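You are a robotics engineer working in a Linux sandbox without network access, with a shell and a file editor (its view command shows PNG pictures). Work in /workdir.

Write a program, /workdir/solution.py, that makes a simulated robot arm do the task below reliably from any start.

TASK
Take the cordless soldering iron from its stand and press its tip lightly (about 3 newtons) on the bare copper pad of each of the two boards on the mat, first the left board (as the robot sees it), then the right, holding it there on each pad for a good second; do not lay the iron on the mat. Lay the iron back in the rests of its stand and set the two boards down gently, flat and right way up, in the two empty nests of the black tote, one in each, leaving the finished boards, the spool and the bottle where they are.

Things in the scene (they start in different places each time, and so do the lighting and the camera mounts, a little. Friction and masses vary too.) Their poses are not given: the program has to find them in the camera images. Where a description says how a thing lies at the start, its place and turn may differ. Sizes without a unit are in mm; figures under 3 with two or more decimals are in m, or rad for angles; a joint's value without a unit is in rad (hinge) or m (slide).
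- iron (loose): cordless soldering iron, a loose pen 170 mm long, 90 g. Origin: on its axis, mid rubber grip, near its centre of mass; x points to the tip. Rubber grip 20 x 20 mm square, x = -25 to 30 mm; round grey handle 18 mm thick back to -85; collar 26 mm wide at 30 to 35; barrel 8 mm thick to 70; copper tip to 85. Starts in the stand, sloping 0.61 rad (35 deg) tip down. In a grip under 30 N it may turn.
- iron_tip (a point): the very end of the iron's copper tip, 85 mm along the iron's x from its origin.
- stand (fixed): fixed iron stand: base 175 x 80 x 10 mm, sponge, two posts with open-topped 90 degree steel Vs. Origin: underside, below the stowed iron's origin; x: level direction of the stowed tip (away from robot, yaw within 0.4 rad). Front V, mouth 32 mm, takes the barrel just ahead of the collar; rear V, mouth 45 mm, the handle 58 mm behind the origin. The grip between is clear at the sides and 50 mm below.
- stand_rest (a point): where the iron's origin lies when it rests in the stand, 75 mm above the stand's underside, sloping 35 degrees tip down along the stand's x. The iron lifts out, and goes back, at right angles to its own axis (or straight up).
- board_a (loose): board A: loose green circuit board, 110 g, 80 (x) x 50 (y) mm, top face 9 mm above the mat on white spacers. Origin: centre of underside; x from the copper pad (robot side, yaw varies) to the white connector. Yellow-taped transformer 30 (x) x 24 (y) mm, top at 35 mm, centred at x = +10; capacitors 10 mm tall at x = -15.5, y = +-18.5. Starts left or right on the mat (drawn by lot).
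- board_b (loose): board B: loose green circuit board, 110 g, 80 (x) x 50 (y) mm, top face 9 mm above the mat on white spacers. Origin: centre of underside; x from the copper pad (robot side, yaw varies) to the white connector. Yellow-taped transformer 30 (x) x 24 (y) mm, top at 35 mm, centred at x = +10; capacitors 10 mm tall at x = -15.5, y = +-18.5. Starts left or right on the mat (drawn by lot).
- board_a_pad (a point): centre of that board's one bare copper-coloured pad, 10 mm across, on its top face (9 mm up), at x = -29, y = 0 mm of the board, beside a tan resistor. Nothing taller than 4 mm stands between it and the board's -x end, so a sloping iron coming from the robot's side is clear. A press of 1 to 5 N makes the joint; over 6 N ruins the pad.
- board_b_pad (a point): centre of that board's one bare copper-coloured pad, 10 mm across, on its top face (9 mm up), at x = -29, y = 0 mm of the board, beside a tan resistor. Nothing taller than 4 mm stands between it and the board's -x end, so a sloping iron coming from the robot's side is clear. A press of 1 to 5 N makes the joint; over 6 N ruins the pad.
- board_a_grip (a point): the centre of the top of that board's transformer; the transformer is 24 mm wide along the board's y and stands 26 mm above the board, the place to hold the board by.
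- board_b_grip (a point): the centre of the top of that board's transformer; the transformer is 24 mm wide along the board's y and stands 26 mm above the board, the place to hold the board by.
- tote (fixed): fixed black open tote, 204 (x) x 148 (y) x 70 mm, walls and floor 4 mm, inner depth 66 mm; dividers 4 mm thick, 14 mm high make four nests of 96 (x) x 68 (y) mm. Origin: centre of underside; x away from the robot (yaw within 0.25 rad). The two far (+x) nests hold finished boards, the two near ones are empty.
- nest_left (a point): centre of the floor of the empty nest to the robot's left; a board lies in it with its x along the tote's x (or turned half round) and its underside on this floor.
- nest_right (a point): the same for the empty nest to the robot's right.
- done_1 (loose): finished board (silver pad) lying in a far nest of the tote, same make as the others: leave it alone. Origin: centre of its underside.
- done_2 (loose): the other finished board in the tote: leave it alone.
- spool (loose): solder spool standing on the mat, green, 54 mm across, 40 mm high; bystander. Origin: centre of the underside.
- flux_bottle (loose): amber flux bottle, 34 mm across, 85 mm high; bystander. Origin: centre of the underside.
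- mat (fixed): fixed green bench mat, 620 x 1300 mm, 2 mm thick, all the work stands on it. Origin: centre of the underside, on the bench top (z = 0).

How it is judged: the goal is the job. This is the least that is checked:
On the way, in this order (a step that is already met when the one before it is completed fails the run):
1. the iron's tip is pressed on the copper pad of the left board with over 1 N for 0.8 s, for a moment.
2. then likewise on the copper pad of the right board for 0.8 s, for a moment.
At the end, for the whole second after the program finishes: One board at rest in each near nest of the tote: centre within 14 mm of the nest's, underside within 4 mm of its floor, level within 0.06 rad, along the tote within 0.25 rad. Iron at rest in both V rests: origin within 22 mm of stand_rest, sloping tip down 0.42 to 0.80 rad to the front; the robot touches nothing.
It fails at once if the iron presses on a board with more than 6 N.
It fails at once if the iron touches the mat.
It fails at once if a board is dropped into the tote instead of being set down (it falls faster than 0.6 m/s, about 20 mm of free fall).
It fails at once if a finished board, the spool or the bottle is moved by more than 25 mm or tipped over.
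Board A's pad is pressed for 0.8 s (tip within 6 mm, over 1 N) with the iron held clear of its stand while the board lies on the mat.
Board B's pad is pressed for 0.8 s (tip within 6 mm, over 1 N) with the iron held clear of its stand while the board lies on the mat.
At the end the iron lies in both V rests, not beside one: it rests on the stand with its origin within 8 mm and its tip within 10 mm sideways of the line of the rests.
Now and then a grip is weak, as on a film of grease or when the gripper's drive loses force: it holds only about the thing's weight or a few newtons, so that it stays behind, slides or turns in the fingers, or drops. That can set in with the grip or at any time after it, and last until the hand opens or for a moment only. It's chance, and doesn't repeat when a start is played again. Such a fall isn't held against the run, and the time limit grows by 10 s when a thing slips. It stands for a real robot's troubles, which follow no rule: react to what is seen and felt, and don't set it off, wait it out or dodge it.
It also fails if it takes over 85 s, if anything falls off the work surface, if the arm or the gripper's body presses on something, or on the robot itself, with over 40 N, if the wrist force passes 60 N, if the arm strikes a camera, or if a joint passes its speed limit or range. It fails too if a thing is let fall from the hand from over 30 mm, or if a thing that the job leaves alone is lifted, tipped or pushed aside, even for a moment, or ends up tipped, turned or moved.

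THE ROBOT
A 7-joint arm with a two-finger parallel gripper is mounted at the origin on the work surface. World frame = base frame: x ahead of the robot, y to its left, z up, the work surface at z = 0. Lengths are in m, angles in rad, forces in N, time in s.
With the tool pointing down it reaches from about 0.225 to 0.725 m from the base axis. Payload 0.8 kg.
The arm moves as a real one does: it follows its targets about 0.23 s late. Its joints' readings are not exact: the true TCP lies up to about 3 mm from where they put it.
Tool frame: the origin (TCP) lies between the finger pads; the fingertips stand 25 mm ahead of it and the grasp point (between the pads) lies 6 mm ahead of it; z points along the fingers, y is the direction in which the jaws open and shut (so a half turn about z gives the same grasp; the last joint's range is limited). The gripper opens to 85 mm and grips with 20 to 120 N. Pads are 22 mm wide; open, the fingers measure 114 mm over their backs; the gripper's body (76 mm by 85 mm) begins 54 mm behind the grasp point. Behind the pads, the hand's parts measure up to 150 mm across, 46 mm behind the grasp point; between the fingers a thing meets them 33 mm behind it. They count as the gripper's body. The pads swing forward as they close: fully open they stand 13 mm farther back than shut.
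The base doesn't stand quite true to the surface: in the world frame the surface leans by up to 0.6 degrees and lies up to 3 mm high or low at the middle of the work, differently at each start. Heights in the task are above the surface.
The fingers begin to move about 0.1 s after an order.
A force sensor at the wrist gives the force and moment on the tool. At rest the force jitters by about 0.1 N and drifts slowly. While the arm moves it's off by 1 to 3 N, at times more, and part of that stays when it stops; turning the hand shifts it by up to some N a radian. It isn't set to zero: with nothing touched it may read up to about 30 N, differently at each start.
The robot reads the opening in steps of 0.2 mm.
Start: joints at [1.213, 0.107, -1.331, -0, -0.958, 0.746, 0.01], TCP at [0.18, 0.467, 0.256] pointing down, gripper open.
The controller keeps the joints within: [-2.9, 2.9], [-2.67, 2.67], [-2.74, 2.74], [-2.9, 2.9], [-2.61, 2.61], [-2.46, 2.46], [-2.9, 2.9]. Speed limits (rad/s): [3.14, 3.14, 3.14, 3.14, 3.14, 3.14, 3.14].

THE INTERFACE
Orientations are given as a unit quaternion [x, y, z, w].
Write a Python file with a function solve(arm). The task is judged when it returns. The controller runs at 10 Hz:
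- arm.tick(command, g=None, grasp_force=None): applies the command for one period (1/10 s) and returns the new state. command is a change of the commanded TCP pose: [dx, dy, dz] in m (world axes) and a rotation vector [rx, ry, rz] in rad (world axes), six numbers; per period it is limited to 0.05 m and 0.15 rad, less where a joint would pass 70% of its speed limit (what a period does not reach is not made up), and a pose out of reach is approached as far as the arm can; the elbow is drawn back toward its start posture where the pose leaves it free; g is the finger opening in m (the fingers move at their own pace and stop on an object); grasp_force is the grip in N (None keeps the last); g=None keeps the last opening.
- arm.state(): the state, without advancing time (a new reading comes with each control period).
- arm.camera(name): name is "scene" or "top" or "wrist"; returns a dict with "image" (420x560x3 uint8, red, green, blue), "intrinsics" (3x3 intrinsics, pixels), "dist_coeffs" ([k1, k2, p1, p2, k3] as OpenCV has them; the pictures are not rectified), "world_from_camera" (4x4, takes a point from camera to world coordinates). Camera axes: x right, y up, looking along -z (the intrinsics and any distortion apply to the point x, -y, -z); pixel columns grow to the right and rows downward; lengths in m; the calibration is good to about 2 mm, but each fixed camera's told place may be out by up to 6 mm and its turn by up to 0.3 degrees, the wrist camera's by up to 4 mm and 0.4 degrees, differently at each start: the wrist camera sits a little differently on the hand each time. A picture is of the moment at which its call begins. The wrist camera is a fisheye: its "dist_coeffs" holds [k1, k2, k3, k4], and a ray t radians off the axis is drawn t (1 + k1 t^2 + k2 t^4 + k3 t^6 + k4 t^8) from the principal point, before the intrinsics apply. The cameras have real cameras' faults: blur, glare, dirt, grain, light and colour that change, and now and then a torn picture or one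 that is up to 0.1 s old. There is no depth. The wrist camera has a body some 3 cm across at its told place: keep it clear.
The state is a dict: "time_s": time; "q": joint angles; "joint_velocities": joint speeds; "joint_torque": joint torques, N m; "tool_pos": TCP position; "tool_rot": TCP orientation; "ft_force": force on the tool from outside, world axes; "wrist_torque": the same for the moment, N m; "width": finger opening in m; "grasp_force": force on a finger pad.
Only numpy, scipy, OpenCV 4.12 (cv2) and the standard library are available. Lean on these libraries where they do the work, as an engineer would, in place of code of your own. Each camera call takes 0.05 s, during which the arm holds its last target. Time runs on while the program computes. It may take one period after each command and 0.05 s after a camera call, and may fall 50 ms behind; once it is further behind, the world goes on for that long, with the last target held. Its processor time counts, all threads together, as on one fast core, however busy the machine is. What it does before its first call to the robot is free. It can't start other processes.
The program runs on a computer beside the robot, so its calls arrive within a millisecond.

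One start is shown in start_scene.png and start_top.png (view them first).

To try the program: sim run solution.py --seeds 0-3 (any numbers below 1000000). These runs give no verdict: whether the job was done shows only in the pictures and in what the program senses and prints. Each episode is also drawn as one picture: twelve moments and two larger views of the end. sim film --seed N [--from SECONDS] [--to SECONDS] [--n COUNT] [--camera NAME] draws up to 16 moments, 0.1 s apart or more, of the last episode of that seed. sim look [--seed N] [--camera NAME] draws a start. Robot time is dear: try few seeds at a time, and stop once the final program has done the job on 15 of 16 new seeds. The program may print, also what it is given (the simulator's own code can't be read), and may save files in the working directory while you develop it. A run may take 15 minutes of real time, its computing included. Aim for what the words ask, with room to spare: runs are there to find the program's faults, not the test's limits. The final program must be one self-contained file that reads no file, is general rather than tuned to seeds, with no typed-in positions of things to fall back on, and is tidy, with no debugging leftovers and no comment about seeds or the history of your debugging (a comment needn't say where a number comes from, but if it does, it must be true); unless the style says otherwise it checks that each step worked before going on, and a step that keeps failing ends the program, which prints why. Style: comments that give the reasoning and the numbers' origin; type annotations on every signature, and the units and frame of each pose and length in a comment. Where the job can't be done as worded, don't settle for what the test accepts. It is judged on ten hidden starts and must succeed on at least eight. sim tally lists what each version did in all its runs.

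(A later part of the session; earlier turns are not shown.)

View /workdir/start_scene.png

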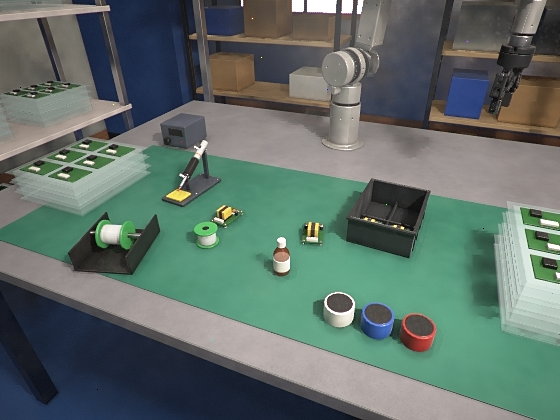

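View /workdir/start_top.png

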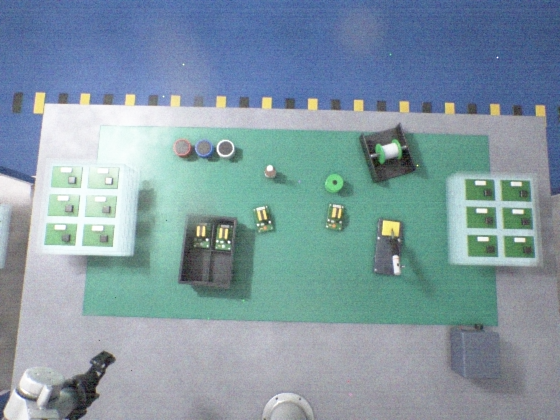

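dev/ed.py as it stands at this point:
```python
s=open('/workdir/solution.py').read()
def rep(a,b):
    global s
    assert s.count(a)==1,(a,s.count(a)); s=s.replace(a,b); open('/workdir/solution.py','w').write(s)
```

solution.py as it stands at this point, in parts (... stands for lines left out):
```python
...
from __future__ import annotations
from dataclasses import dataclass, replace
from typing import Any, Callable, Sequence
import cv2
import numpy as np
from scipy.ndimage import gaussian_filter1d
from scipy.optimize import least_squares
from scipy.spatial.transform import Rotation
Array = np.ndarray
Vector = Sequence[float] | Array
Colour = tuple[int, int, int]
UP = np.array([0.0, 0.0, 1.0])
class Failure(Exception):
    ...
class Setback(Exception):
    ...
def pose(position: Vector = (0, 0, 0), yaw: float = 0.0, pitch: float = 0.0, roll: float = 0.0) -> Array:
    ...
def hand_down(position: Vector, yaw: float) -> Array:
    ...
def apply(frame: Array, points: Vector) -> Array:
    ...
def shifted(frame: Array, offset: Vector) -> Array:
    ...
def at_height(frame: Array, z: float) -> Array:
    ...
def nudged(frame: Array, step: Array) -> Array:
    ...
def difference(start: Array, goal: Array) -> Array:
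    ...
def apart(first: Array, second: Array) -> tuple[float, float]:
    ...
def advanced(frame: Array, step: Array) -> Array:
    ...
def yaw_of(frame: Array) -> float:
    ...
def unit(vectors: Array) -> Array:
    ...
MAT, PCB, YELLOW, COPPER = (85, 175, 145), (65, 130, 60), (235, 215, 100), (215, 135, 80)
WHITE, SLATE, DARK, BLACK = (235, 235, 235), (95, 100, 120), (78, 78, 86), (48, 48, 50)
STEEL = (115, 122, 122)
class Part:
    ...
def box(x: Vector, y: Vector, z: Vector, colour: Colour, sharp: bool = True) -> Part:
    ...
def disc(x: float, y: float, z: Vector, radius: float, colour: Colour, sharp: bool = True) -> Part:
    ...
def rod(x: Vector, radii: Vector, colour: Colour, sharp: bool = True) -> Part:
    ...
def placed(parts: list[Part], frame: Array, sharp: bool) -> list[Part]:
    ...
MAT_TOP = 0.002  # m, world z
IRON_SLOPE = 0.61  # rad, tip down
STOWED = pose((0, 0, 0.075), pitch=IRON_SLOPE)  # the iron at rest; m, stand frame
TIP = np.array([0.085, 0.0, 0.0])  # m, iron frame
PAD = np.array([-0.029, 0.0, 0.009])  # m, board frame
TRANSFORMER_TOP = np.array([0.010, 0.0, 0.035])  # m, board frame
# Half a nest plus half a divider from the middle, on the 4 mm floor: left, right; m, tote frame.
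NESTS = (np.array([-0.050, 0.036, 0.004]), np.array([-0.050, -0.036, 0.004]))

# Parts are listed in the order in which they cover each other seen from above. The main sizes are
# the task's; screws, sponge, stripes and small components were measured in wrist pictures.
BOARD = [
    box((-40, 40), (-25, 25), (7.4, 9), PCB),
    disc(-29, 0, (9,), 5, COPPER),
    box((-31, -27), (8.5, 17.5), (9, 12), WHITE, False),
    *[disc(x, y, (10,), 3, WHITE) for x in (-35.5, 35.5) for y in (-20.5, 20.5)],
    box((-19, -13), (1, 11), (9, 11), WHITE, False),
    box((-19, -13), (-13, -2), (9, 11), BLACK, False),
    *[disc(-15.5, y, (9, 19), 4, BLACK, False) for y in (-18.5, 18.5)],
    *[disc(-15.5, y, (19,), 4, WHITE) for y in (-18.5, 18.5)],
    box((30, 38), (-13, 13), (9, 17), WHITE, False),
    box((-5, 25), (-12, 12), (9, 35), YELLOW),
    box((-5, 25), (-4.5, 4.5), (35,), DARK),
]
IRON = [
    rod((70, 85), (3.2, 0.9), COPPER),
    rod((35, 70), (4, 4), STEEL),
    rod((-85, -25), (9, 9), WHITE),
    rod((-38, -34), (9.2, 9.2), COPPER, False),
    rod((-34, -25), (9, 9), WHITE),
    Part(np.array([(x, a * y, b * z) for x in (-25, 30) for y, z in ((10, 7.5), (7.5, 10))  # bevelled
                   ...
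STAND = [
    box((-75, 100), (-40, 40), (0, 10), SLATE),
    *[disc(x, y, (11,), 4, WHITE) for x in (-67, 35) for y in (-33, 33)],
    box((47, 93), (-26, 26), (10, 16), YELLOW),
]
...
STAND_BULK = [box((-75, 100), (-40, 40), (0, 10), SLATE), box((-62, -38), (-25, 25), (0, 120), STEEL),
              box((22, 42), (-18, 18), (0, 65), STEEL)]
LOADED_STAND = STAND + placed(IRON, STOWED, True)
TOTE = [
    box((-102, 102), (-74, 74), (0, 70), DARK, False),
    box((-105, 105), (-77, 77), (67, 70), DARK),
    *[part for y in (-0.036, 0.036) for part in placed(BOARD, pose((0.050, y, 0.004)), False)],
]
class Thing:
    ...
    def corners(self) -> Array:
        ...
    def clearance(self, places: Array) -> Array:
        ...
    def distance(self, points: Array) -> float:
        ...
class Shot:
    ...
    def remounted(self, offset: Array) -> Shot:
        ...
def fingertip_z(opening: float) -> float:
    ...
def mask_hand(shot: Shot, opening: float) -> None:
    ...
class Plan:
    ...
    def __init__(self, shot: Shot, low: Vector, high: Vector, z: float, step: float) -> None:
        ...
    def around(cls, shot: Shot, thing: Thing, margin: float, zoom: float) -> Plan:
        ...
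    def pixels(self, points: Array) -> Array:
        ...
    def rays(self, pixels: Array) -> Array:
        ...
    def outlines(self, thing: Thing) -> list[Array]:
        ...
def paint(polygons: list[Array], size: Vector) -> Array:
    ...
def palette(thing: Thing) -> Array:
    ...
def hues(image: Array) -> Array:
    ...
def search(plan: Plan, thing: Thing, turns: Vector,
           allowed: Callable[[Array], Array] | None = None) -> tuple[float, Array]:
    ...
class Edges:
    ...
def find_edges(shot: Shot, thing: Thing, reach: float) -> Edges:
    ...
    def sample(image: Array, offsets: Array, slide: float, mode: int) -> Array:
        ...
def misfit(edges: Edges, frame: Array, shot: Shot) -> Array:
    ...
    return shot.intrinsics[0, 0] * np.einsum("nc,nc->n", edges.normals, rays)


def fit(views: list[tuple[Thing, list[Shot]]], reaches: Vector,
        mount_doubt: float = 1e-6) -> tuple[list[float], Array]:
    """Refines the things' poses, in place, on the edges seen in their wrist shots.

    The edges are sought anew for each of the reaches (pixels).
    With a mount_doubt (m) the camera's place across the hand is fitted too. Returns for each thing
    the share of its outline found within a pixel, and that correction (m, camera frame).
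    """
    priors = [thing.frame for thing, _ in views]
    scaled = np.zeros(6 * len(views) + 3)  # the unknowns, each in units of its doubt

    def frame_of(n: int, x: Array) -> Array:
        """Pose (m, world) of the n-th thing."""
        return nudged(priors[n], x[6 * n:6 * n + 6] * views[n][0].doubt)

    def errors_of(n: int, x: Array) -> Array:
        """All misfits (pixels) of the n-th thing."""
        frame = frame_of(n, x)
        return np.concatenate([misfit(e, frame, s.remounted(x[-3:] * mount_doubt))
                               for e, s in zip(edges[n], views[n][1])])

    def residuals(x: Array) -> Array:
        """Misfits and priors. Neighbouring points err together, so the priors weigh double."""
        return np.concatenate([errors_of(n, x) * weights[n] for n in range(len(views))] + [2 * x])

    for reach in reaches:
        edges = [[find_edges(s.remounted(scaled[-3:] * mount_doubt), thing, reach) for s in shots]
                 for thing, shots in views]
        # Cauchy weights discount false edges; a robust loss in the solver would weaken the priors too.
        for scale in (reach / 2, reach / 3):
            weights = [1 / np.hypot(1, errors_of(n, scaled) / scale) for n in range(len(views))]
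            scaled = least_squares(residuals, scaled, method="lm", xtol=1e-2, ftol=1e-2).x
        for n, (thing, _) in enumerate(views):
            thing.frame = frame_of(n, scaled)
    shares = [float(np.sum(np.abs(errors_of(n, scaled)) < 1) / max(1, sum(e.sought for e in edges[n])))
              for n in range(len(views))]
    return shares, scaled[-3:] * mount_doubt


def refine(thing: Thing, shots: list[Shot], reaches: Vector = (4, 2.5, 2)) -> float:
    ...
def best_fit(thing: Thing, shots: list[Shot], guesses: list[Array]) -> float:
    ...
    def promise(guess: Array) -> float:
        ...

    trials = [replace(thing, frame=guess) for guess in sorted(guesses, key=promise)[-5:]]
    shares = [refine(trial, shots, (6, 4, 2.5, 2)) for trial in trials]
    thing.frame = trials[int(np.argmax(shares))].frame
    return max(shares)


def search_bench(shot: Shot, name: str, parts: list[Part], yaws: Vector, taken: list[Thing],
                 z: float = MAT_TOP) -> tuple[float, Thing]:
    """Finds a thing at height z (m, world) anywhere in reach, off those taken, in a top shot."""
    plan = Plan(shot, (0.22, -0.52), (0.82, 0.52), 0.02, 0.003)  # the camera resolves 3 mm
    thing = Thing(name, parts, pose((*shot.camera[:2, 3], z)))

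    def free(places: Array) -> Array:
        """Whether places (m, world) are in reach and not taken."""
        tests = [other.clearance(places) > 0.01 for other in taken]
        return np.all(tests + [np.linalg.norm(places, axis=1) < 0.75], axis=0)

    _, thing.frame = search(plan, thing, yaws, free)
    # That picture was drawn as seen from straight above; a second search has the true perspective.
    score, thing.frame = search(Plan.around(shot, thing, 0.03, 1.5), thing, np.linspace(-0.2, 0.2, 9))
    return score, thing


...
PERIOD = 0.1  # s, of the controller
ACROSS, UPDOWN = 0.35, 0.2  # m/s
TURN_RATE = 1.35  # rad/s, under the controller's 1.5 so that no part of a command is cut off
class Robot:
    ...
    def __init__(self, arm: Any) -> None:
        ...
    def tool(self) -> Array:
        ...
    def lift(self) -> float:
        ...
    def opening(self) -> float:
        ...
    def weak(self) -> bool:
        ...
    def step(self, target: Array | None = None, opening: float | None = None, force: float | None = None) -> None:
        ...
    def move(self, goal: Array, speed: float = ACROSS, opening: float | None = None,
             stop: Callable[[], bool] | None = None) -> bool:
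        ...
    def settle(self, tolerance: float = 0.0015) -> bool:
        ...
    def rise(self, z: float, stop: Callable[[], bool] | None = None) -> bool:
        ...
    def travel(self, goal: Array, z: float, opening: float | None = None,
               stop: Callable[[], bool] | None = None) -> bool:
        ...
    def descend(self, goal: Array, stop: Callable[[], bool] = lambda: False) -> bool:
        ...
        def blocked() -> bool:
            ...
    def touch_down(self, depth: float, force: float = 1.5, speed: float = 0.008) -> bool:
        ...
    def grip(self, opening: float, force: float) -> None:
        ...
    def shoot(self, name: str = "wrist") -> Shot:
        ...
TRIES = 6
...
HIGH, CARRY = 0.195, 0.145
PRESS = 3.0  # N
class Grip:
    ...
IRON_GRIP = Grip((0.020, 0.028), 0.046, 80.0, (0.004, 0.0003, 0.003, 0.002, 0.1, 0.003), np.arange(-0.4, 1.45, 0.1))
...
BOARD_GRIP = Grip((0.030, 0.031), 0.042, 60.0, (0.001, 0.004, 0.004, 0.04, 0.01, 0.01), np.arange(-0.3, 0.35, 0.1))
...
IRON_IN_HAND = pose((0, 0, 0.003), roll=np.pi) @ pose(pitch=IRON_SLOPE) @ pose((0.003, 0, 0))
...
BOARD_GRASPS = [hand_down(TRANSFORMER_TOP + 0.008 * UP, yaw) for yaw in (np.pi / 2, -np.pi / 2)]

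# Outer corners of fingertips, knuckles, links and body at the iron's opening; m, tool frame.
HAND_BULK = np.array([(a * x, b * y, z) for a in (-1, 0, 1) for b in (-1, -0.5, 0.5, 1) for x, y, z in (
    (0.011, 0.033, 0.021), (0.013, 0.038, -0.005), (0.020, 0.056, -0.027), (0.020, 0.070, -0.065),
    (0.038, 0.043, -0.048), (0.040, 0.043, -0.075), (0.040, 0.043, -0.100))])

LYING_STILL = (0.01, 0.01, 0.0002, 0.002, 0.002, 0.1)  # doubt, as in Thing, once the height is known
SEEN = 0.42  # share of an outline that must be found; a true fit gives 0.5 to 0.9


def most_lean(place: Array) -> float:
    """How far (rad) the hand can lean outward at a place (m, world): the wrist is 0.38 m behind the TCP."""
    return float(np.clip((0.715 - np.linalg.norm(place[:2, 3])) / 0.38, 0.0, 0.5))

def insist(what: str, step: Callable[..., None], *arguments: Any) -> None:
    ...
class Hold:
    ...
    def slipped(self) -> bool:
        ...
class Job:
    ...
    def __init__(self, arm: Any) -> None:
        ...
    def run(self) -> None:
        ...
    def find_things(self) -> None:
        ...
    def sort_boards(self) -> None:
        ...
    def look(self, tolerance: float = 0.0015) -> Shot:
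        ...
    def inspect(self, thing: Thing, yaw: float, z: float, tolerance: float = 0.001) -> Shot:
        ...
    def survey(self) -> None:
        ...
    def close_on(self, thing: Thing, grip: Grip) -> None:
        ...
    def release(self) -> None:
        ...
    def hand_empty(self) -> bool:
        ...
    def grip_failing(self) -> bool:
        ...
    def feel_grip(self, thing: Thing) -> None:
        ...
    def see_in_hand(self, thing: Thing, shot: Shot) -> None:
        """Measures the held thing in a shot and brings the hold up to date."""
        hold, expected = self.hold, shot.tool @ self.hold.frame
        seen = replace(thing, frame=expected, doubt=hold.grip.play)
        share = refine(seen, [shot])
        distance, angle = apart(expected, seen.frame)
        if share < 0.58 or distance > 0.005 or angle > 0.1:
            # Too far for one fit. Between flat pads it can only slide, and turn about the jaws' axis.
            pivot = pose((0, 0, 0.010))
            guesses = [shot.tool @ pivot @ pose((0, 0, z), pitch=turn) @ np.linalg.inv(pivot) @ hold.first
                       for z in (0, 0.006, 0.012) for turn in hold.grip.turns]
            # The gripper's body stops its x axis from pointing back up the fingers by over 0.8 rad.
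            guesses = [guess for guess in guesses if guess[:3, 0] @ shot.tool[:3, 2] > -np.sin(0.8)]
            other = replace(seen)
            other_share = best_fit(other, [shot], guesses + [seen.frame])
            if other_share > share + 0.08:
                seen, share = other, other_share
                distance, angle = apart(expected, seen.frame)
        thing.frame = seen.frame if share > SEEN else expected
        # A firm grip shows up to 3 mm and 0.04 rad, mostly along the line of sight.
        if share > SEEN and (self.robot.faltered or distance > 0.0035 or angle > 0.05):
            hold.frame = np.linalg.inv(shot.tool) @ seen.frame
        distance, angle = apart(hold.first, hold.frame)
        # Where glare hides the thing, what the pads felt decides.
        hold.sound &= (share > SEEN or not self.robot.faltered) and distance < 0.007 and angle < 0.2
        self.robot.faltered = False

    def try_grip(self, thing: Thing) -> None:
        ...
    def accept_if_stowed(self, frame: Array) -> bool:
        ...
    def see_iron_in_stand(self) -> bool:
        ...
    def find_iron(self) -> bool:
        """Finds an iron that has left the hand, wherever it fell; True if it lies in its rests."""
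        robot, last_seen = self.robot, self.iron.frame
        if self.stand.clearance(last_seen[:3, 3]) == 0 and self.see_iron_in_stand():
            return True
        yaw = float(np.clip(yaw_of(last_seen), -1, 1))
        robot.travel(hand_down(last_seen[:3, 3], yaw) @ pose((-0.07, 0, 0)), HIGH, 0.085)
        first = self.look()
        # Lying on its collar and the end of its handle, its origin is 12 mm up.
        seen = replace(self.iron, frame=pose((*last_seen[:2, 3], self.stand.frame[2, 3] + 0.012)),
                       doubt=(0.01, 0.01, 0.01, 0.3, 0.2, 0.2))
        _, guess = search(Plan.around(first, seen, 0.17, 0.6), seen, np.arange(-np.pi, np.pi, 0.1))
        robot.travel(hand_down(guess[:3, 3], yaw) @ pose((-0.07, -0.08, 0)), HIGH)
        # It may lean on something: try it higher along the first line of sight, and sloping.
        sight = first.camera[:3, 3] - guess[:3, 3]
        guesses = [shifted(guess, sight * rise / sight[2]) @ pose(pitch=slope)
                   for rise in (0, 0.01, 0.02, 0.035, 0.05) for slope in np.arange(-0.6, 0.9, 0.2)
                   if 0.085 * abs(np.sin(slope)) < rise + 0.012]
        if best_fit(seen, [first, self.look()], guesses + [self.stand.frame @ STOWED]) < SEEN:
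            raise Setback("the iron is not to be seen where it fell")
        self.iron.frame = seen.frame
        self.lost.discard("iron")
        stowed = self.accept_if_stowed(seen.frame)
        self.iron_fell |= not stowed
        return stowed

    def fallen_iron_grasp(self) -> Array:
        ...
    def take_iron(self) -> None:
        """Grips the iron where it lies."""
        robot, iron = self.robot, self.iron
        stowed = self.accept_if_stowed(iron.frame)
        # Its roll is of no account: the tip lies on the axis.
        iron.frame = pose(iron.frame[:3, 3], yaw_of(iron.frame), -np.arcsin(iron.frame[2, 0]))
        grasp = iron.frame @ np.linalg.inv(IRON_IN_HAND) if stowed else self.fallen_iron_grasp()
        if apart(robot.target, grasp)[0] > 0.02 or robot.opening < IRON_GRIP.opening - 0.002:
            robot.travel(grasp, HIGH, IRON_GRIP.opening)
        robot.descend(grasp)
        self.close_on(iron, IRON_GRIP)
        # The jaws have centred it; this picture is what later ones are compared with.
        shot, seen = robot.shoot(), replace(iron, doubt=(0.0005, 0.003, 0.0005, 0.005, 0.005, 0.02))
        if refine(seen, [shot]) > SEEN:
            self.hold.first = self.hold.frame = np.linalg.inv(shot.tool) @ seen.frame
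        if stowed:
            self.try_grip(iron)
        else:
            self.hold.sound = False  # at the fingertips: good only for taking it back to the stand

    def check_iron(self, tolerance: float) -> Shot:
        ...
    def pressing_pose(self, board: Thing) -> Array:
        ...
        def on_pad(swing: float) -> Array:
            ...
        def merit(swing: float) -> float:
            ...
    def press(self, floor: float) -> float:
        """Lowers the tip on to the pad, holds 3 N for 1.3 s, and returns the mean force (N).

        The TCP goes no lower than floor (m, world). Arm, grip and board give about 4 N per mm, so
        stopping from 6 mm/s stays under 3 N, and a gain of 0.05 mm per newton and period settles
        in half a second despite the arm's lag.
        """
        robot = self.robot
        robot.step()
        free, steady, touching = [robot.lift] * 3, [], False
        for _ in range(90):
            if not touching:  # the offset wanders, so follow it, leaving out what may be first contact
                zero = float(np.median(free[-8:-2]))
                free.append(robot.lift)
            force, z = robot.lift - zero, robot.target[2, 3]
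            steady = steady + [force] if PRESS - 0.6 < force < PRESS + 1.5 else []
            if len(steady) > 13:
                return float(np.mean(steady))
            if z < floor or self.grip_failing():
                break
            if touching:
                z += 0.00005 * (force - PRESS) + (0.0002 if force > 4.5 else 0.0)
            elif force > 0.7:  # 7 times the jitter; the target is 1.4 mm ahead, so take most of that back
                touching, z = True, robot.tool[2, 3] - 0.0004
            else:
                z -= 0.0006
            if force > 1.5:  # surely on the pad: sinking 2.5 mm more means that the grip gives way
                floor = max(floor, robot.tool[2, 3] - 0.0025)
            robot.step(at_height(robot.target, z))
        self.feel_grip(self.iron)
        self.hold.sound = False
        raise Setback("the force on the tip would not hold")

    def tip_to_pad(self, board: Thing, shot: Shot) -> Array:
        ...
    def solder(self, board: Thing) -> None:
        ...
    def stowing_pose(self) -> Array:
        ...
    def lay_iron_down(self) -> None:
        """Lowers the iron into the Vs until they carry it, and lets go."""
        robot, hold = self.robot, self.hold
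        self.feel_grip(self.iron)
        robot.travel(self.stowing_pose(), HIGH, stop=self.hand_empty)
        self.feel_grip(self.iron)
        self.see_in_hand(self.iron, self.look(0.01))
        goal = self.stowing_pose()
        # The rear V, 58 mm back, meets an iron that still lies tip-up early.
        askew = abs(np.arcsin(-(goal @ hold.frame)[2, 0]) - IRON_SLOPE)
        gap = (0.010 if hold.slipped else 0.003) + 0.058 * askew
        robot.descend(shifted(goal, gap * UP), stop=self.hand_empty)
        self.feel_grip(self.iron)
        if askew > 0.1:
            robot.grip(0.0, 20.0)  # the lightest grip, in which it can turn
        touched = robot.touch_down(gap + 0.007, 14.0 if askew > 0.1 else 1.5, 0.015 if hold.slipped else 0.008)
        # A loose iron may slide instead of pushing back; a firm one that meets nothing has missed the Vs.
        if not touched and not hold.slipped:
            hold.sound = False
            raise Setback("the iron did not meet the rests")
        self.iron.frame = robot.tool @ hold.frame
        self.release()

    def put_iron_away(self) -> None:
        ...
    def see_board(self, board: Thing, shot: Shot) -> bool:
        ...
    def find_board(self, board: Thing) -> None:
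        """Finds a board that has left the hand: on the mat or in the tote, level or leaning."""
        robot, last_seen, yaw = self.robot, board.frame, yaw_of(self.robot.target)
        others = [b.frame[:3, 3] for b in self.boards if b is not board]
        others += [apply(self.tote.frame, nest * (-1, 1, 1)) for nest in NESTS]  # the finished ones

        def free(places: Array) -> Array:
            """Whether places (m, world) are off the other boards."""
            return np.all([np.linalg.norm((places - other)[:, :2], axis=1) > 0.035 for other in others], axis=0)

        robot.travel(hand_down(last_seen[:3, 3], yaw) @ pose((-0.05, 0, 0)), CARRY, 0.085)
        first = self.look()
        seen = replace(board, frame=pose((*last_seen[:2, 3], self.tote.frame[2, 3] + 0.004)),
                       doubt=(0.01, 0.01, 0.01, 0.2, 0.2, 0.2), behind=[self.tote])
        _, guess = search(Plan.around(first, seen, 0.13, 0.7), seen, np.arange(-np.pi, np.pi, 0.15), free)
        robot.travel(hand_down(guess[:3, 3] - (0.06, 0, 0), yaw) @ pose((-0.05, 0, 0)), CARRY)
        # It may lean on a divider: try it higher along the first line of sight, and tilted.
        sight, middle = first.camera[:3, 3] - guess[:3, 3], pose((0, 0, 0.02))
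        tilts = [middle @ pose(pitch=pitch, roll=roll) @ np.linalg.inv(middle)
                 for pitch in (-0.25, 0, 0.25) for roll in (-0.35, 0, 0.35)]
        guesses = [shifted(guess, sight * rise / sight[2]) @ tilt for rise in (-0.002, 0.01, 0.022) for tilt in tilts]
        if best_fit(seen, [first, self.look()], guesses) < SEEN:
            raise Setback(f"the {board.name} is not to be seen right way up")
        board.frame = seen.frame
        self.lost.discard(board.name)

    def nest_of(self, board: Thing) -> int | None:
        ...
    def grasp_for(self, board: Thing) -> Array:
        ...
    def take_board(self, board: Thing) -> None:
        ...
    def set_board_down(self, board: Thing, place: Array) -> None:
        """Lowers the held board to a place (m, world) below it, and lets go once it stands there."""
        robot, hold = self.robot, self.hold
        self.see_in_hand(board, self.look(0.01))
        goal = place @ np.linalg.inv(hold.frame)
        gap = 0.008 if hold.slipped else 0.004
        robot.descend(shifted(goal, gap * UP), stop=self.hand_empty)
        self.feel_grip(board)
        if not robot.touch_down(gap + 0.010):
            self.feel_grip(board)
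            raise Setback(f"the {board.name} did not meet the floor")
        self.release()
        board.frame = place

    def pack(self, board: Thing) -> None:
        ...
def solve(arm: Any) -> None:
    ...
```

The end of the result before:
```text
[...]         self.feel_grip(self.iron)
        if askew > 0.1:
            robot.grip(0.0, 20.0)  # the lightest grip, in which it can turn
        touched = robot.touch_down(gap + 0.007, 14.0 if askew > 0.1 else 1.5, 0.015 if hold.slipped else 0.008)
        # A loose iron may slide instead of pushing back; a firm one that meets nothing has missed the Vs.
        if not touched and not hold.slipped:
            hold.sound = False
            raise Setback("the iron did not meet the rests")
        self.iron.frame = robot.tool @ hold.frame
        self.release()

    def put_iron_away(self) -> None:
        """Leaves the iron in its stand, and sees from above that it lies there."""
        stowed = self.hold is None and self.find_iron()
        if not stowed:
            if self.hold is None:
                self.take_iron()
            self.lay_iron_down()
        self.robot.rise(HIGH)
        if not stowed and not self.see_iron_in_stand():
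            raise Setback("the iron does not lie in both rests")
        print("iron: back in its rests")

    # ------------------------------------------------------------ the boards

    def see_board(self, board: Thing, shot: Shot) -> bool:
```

```bash
cd /workdir; PYTHONPATH=dev python3 - <<'E'
from ed import rep
rep('''taken: list[Thing],
                 z: float = MAT_TOP) -> tuple[float, Thing]:
    """Finds a thing at height z (m, world) anywhere in reach, off those taken, in a top shot."""''','''taken: list[Thing]) -> tuple[float, Thing]:
    """Finds a thing on the mat, at one of some yaws (rad, world) and off those taken, in a top shot."""
    # The part of the mat that the arm reaches (m, world), at the 3 mm that the camera resolves.''')
rep("0.02, 0.003)  # the camera resolves 3 mm","0.02, 0.003)")
rep("pose((*shot.camera[:2, 3], z)))","pose((*shot.camera[:2, 3], MAT_TOP)))")
rep("in half a second despite","in about a second despite")
rep("a true fit gives 0.5 to 0.9","a true fit mostly gives 0.5 to 0.9")
rep("# the task's; screws, sponge, stripes and small components were measured in wrist pictures.","# the task's; screws, sponge, rim, bevels and small components were estimated from wrist pictures.")
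rep('''    The edges are sought anew for each of the reaches (pixels).
    With a mount_doubt (m) the camera's place across the hand is fitted too. Returns for each thing
    the share of its outline found within a pixel, and that correction (m, camera frame).''','''    The edges are sought anew for each of the reaches (pixels). With a mount_doubt (m) the camera's
    place on the hand is fitted too. Returns for each thing the share of its outline found within
    a pixel, and that correction (m, camera frame).''')
rep('''            hold.frame = np.linalg.inv(shot.tool) @ seen.frame
        distance''','''            hold.frame = np.linalg.inv(shot.tool) @ seen.frame
            print(f"{thing.name}: seen {distance * 1000:.0f} mm and {angle:.2f} rad out of place in the fingers"
                  + (", after the grip faltered" if self.robot.faltered else ""))
        distance''')
rep('''        gap = (0.010 if hold.slipped else 0.003) + 0.058 * askew
''','''        gap = (0.010 if hold.slipped else 0.003) + 0.058 * askew  # m, left to be felt out
''')
rep("gap = 0.008 if hold.slipped else 0.004","gap = 0.008 if hold.slipped else 0.004  # m, left to be felt out")
rep("pivot = pose((0, 0, 0.010))","pivot = pose((0, 0, 0.010))  # about the middle of the contact; m, tool frame")
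rep("        yaw = float(np.clip(yaw_of(last_seen), -1, 1))\n","        # Two views 80 mm apart, the TCP 70 mm back so that the camera is over the place.\n        yaw = float(np.clip(yaw_of(last_seen), -1, 1))\n")
rep("        robot.travel(hand_down(last_seen[:3, 3], yaw) @ pose((-0.05, 0, 0)), CARRY, 0.085)\n","        # Two views 60 mm apart, the TCP 50 mm back so that the camera is about over the place.\n        robot.travel(hand_down(last_seen[:3, 3], yaw) @ pose((-0.05, 0, 0)), CARRY, 0.085)\n")
E
awk 'length>120' solution.py; md5sum solution.py; sim run solution.py --seeds 1000-1007 | grep -v -e printed: -e drawn | sed 's/(forces smoothed.*limit)//'
```

```text
7011f1f8cd95f4cb1d4d92474b541e3c  solution.py
seed 1000: ran (58.92 s, 0.67 s of it while the program computed)
  peaks : {'wrist_N': 3.94, 'joint_speed': 0.45}
    left board: held 2.9 N, 0.3 mm from the pad's centre
    right board: held 3.1 N, 0.2 mm from the pad's centre
    iron: back in its rests
    right board: in its nest, 2.8 mm from the centre
    left board: in its nest, 2.9 mm from the centre
    Done.
seed 1001: ran (61.0 s, 1.15 s of it while the program computed)
  peaks : {'wrist_N': 3.54, 'joint_speed': 0.44}
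    left board: held 3.1 N, 0.2 mm from the pad's centre
    right board: held 3.2 N, 0.1 mm from the pad's centre
    iron: back in its rests
    right board: seen 2 mm and 0.06 rad out of place in the fingers
    packing the right board: the right board did not come along firmly
    right board: in its nest, 2.2 mm from the centre
    left board: in its nest, 1.9 mm from the centre
    Done.
seed 1002: ran (71.48 s, 0.98 s of it while the program computed)
  peaks : {'wrist_N': 3.5, 'joint_speed': 0.45}
    soldering the left board: the force on the tip would not hold
    iron: seen 1 mm and 0.02 rad out of place in the fingers, after the grip faltered
    iron: seen 3 mm and 0.03 rad out of place in the fingers, after the grip faltered
    soldering the left board: the iron did not come along firmly
    left board: held 2.8 N, 0.2 mm from the pad's centre
    right board: held 2.8 N, 0.2 mm from the pad's centre
    iron: back in its rests
    right board: in its nest, 2.1 mm from the centre
    left board: in its nest, 1.4 mm from the centre
    Done.
seed 1003: ran (56.65 s, 0.7 s of it while the program computed)
  peaks : {'wrist_N': 4.11, 'joint_speed': 0.44}
    left board: held 2.8 N, 0.5 mm from the pad's centre
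    right board: held 2.9 N, 0.3 mm from the pad's centre
    iron: back in its rests
    right board: in its nest, 2.3 mm from the centre
    left board: in its nest, 2.1 mm from the centre
    Done.
seed 1004: ran (57.58 s, 0.72 s of it while the program computed)
  peaks : {'wrist_N': 3.9, 'joint_speed': 0.45}
    left board: held 2.9 N, 0.9 mm from the pad's centre
    right board: held 3.2 N, 0.7 mm from the pad's centre
    iron: back in its rests
    right board: in its nest, 2.1 mm from the centre
    left board: in its nest, 1.8 mm from the centre
    Done.
seed 1005: ran (56.05 s, 0.7 s of it while the program computed)
  peaks : {'wrist_N': 4.11, 'joint_speed': 0.44}
    left board: held 2.7 N, 0.6 mm from the pad's centre
    right board: held 3.0 N, 0.1 mm from the pad's centre
    iron: back in its rests
    right board: in its nest, 2.0 mm from the centre
    left board: in its nest, 1.7 mm from the centre
    Done.
seed 1006: ran (58.13 s, 0.98 s of it while the program computed)
  peaks : {'wrist_N': 3.87, 'joint_speed': 0.45}
    left board: held 3.0 N, 0.7 mm from the pad's centre
    right board: held 3.1 N, 0.3 mm from the pad's centre
    iron: back in its rests
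    right board: in its nest, 1.8 mm from the centre
    left board: in its nest, 2.0 mm from the centre
    Done.
seed 1007: ran (62.58 s, 0.82 s of it while the program computed)
  peaks : {'wrist_N': 4.65, 'joint_speed': 0.44}
    left board: held 2.9 N, 0.4 mm from the pad's centre
    right board: held 3.3 N, 0.7 mm from the pad's centre
    iron: back in its rests
    right board: in its nest, 2.5 mm from the centre
    left board: seen 8 mm and 0.01 rad out of place in the fingers, after the grip faltered
    packing the left board: the left board did not come along firmly
    left board: in its nest, 2.1 mm from the centre
    Done.
8 run
```

```bash
cd /workdir; sim run solution.py --seeds 1008-1015 | grep -v -e printed: -e drawn | sed 's/(forces smoothed.*limit)//'; python3 - <<'E'
import cv2,glob,numpy as np
I=[]
for s in range(1000,1016):
    a=cv2.imread(glob.glob(f'pics/film_*_{s}.png')[0])
    I.append(np.hstack([cv2.resize(a[820:960,230:390],(274,240)),a[790:1030,740:1060]]))
I+= [I[0]*0]*2
cv2.imwrite('dev/m.png',np.vstack([np.hstack(I[i:i+3]) for i in range(0,18,3)]))
E
sim tally; md5sum solution.py
```

View /workdir/dev/m.png

```text
seed 1008: ran (74.23 s, 2.38 s of it while the program computed)
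  peaks : {'wrist_N': 4.25, 'joint_speed': 0.44}
    iron: seen 5 mm and 0.06 rad out of place in the fingers
    soldering the left board: the iron did not come along firmly
    iron: seen 5 mm and 0.04 rad out of place in the fingers
    soldering the left board: the iron did not come along firmly
    iron: seen 1 mm and 0.03 rad out of place in the fingers, after the grip faltered
    soldering the left board: the iron did not come along firmly
    iron: seen 1 mm and 0.09 rad out of place in the fingers
    soldering the left board: the iron did not come along firmly
    left board: held 3.1 N, 0.2 mm from the pad's centre
    right board: held 3.1 N, 0.5 mm from the pad's centre
    iron: back in its rests
    right board: in its nest, 2.2 mm from the centre
    left board: seen 2 mm and 0.02 rad out of place in the fingers, after the grip faltered
    packing the left board: the left board did not come along firmly
    left board: seen 6 mm and 0.01 rad out of place in the fingers
    left board: in its nest, 0.8 mm from the centre
    Done.
seed 1009: ran (57.27 s, 0.72 s of it while the program computed)
  peaks : {'wrist_N': 4.78, 'joint_speed': 0.44}
    left board: held 3.2 N, 0.2 mm from the pad's centre
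    right board: held 3.1 N, 0.3 mm from the pad's centre
    iron: back in its rests
    right board: in its nest, 4.1 mm from the centre
    left board: in its nest, 1.4 mm from the centre
    Done.
seed 1010: ran (58.2 s, 1.05 s of it while the program computed)
  peaks : {'wrist_N': 7.99, 'joint_speed': 0.44}
    left board: held 2.9 N, 1.1 mm from the pad's centre
    right board: held 3.1 N, 0.1 mm from the pad's centre
    iron: back in its rests
    right board: in its nest, 2.6 mm from the centre
    left board: in its nest, 2.6 mm from the centre
    Done.
seed 1011: ran (56.42 s, 1.07 s of it while the program computed)
  peaks : {'wrist_N': 5.3, 'joint_speed': 0.44}
    left board: held 2.9 N, 0.1 mm from the pad's centre
    right board: held 2.8 N, 0.3 mm from the pad's centre
    iron: back in its rests
    right board: in its nest, 2.4 mm from the centre
    left board: in its nest, 2.3 mm from the centre
    Done.
seed 1012: ran (56.16 s, 0.81 s of it while the program computed)
  peaks : {'wrist_N': 5.89, 'joint_speed': 0.44}
    left board: held 3.0 N, 0.4 mm from the pad's centre
    right board: held 2.8 N, 0.9 mm from the pad's centre
    iron: back in its rests
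    right board: in its nest, 2.4 mm from the centre
    left board: in its nest, 2.5 mm from the centre
    Done.
seed 1013: ran (56.23 s, 0.88 s of it while the program computed)
  peaks : {'wrist_N': 4.02, 'joint_speed': 0.44}
    left board: held 2.9 N, 0.5 mm from the pad's centre
    right board: held 3.3 N, 0.5 mm from the pad's centre
    iron: back in its rests
    right board: in its nest, 2.4 mm from the centre
    left board: in its nest, 1.8 mm from the centre
    Done.
seed 1014: ran (61.38 s, 0.92 s of it while the program computed)
  peaks : {'wrist_N': 3.76, 'joint_speed': 0.44}
    left board: held 2.9 N, 0.4 mm from the pad's centre
    right board: held 2.9 N, 0.4 mm from the pad's centre
    iron: back in its rests
    right board: in its nest, 2.7 mm from the centre
    left board: seen 10 mm and 0.06 rad out of place in the fingers, after the grip faltered
    packing the left board: the left board did not come along firmly
    left board: in its nest, 2.1 mm from the centre
    Done.
seed 1015: ran (56.71 s, 0.76 s of it while the program computed)
  peaks : {'wrist_N': 3.96, 'joint_speed': 0.44}
    left board: held 3.2 N, 0.2 mm from the pad's centre
    right board: held 2.8 N, 0.8 mm from the pad's centre
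    iron: back in its rests
    right board: in its nest, 2.2 mm from the centre
    left board: in its nest, 1.5 mm from the centre
    Done.
8 run
versions 1-3: 16 runs
version 4, dev/t.py: 1 runs, on seeds 1; peak wrist force 4 N, highest fall 0 mm, largest shift of a thing to be left alone 0 mm
version 5, dev/t.py: 3 runs, on seeds 2-4; peak wrist force 5 N, highest fall 1 mm, largest shift of a thing to be left alone 0 mm
version 6, dev/t.py: 4 runs, on seeds 5-8; peak wrist force 12 N, highest fall 0 mm, largest shift of a thing to be left alone 0 mm
version 7, dev/t.py: 2 runs, on seeds 5-6; peak wrist force 4 N, highest fall 0 mm, largest shift of a thing to be left alone 0 mm
version 8, dev/t.py: 8 runs, on seeds 9-16; peak wrist force 60 N, highest fall 0 mm, largest shift of a thing to be left alone 0 mm
version 9, dev/t.py: 3 runs, on seeds 12,14,16; peak wrist force 23 N, highest fall 117 mm, largest shift of a thing to be left alone 0 mm
version 10, dev/t.py: 3 runs, on seeds 12-14; peak wrist force 5 N, highest fall 110 mm, largest shift of a thing to be left alone 0 mm
version 11, dev/t.py: 10 runs, on seeds 17-26; peak wrist force 6 N, highest fall 0 mm, largest shift of a thing to be left alone 0 mm
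version 12, dev/t.py: 3 runs, on seeds 17-19; peak wrist force 6 N, highest fall 0 mm, largest shift of a thing to be left alone 0 mm
version 13, dev/t.py: 1 runs, on seeds 0; peak wrist force 2 N, highest fall 0 mm, largest shift of a thing to be left alone 0 mm
version 14, dev/t.py: 1 runs, on seeds 0; peak wrist force 16 N, highest fall 10 mm, largest shift of a thing to be left alone 0 mm
version 15, solution.py as it stands: 16 runs, on seeds 1000-1015; peak wrist force 8 N, highest fall 0 mm, largest shift of a thing to be left alone 0 mm
7011f1f8cd95f4cb1d4d92474b541e3c  solution.py
```

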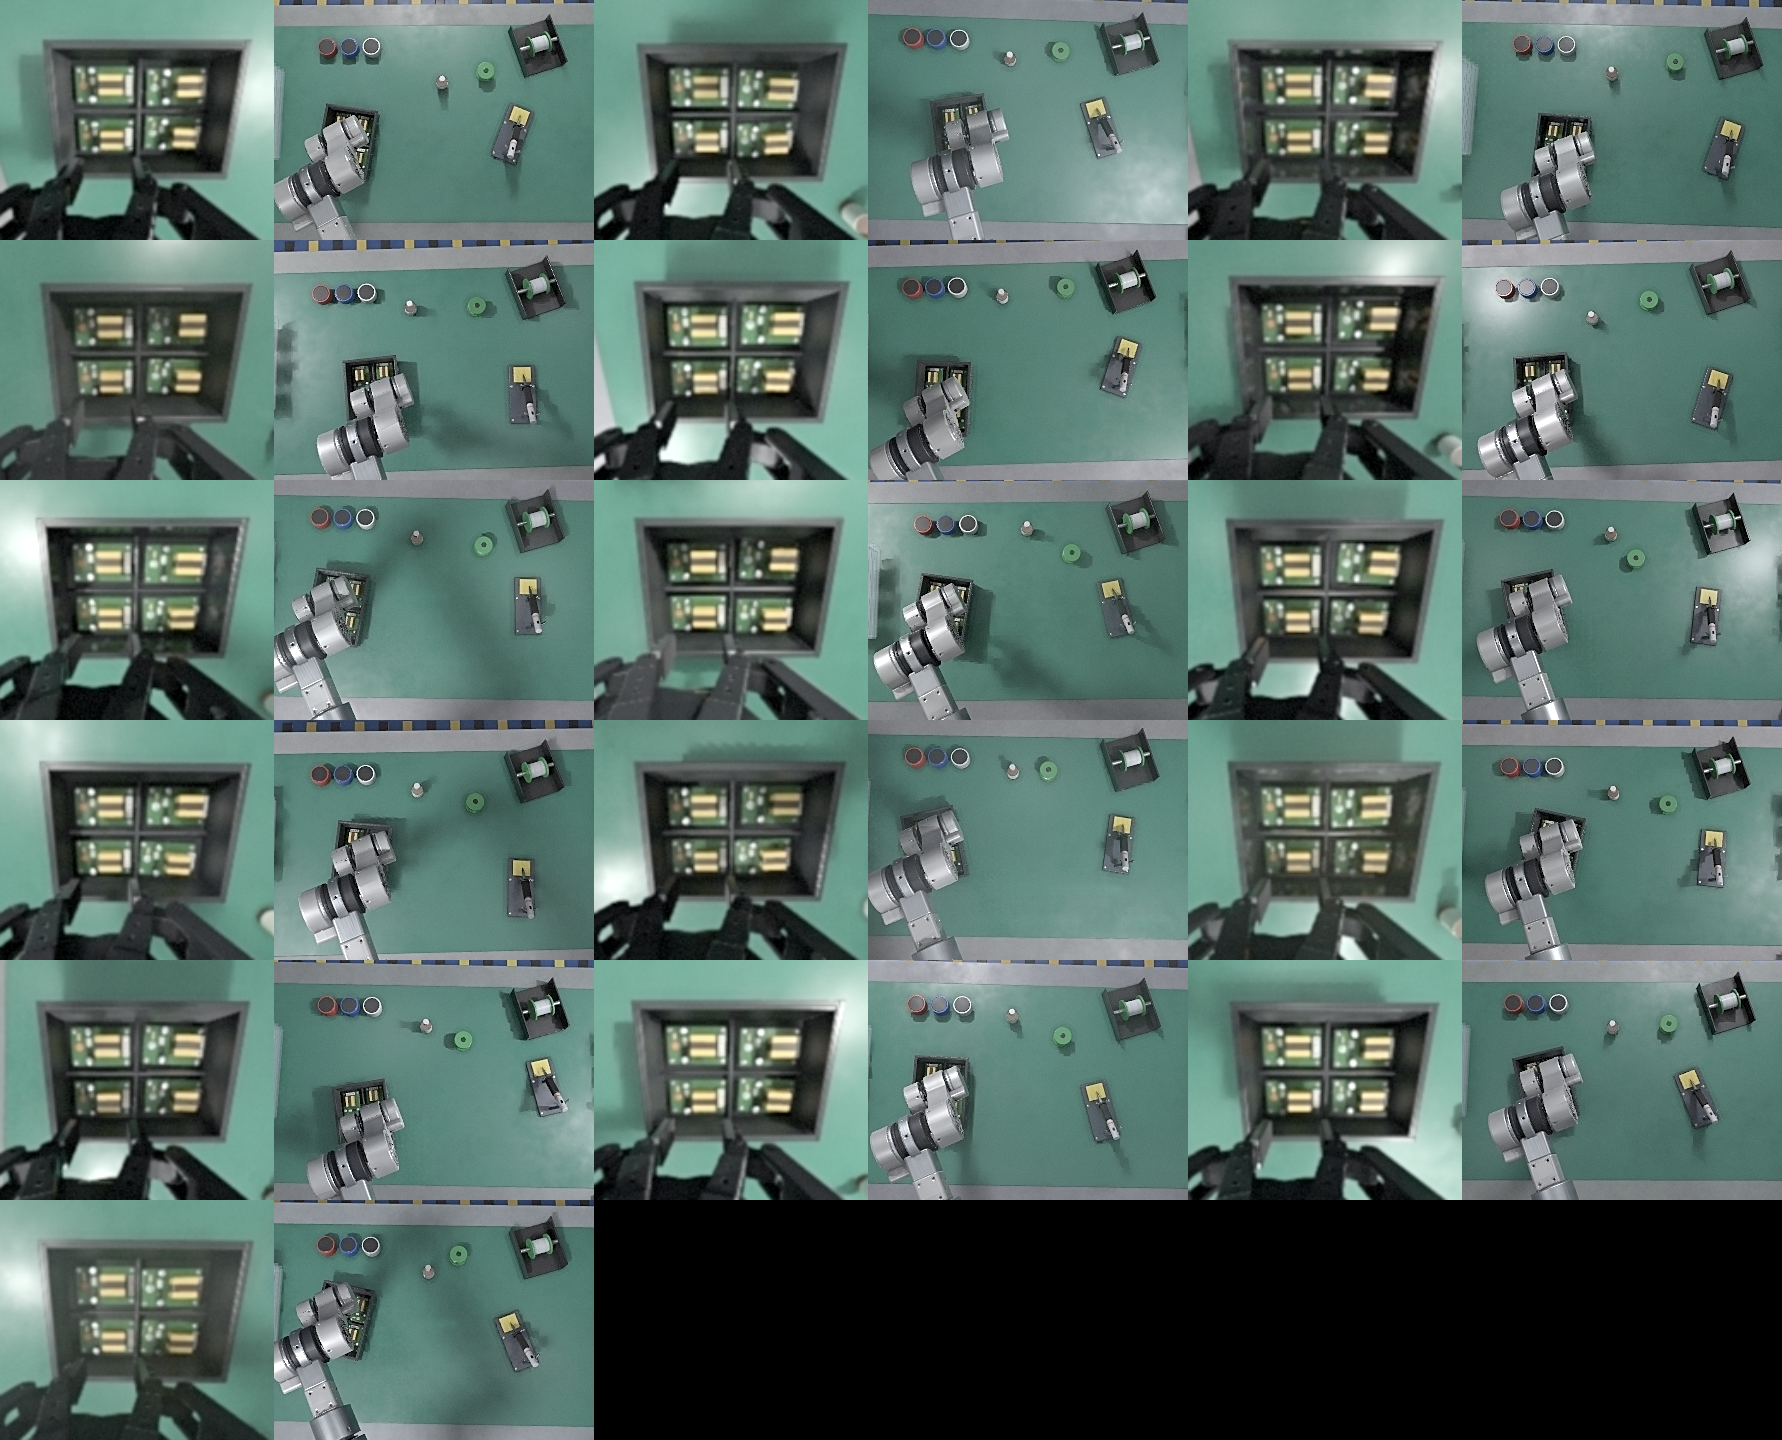

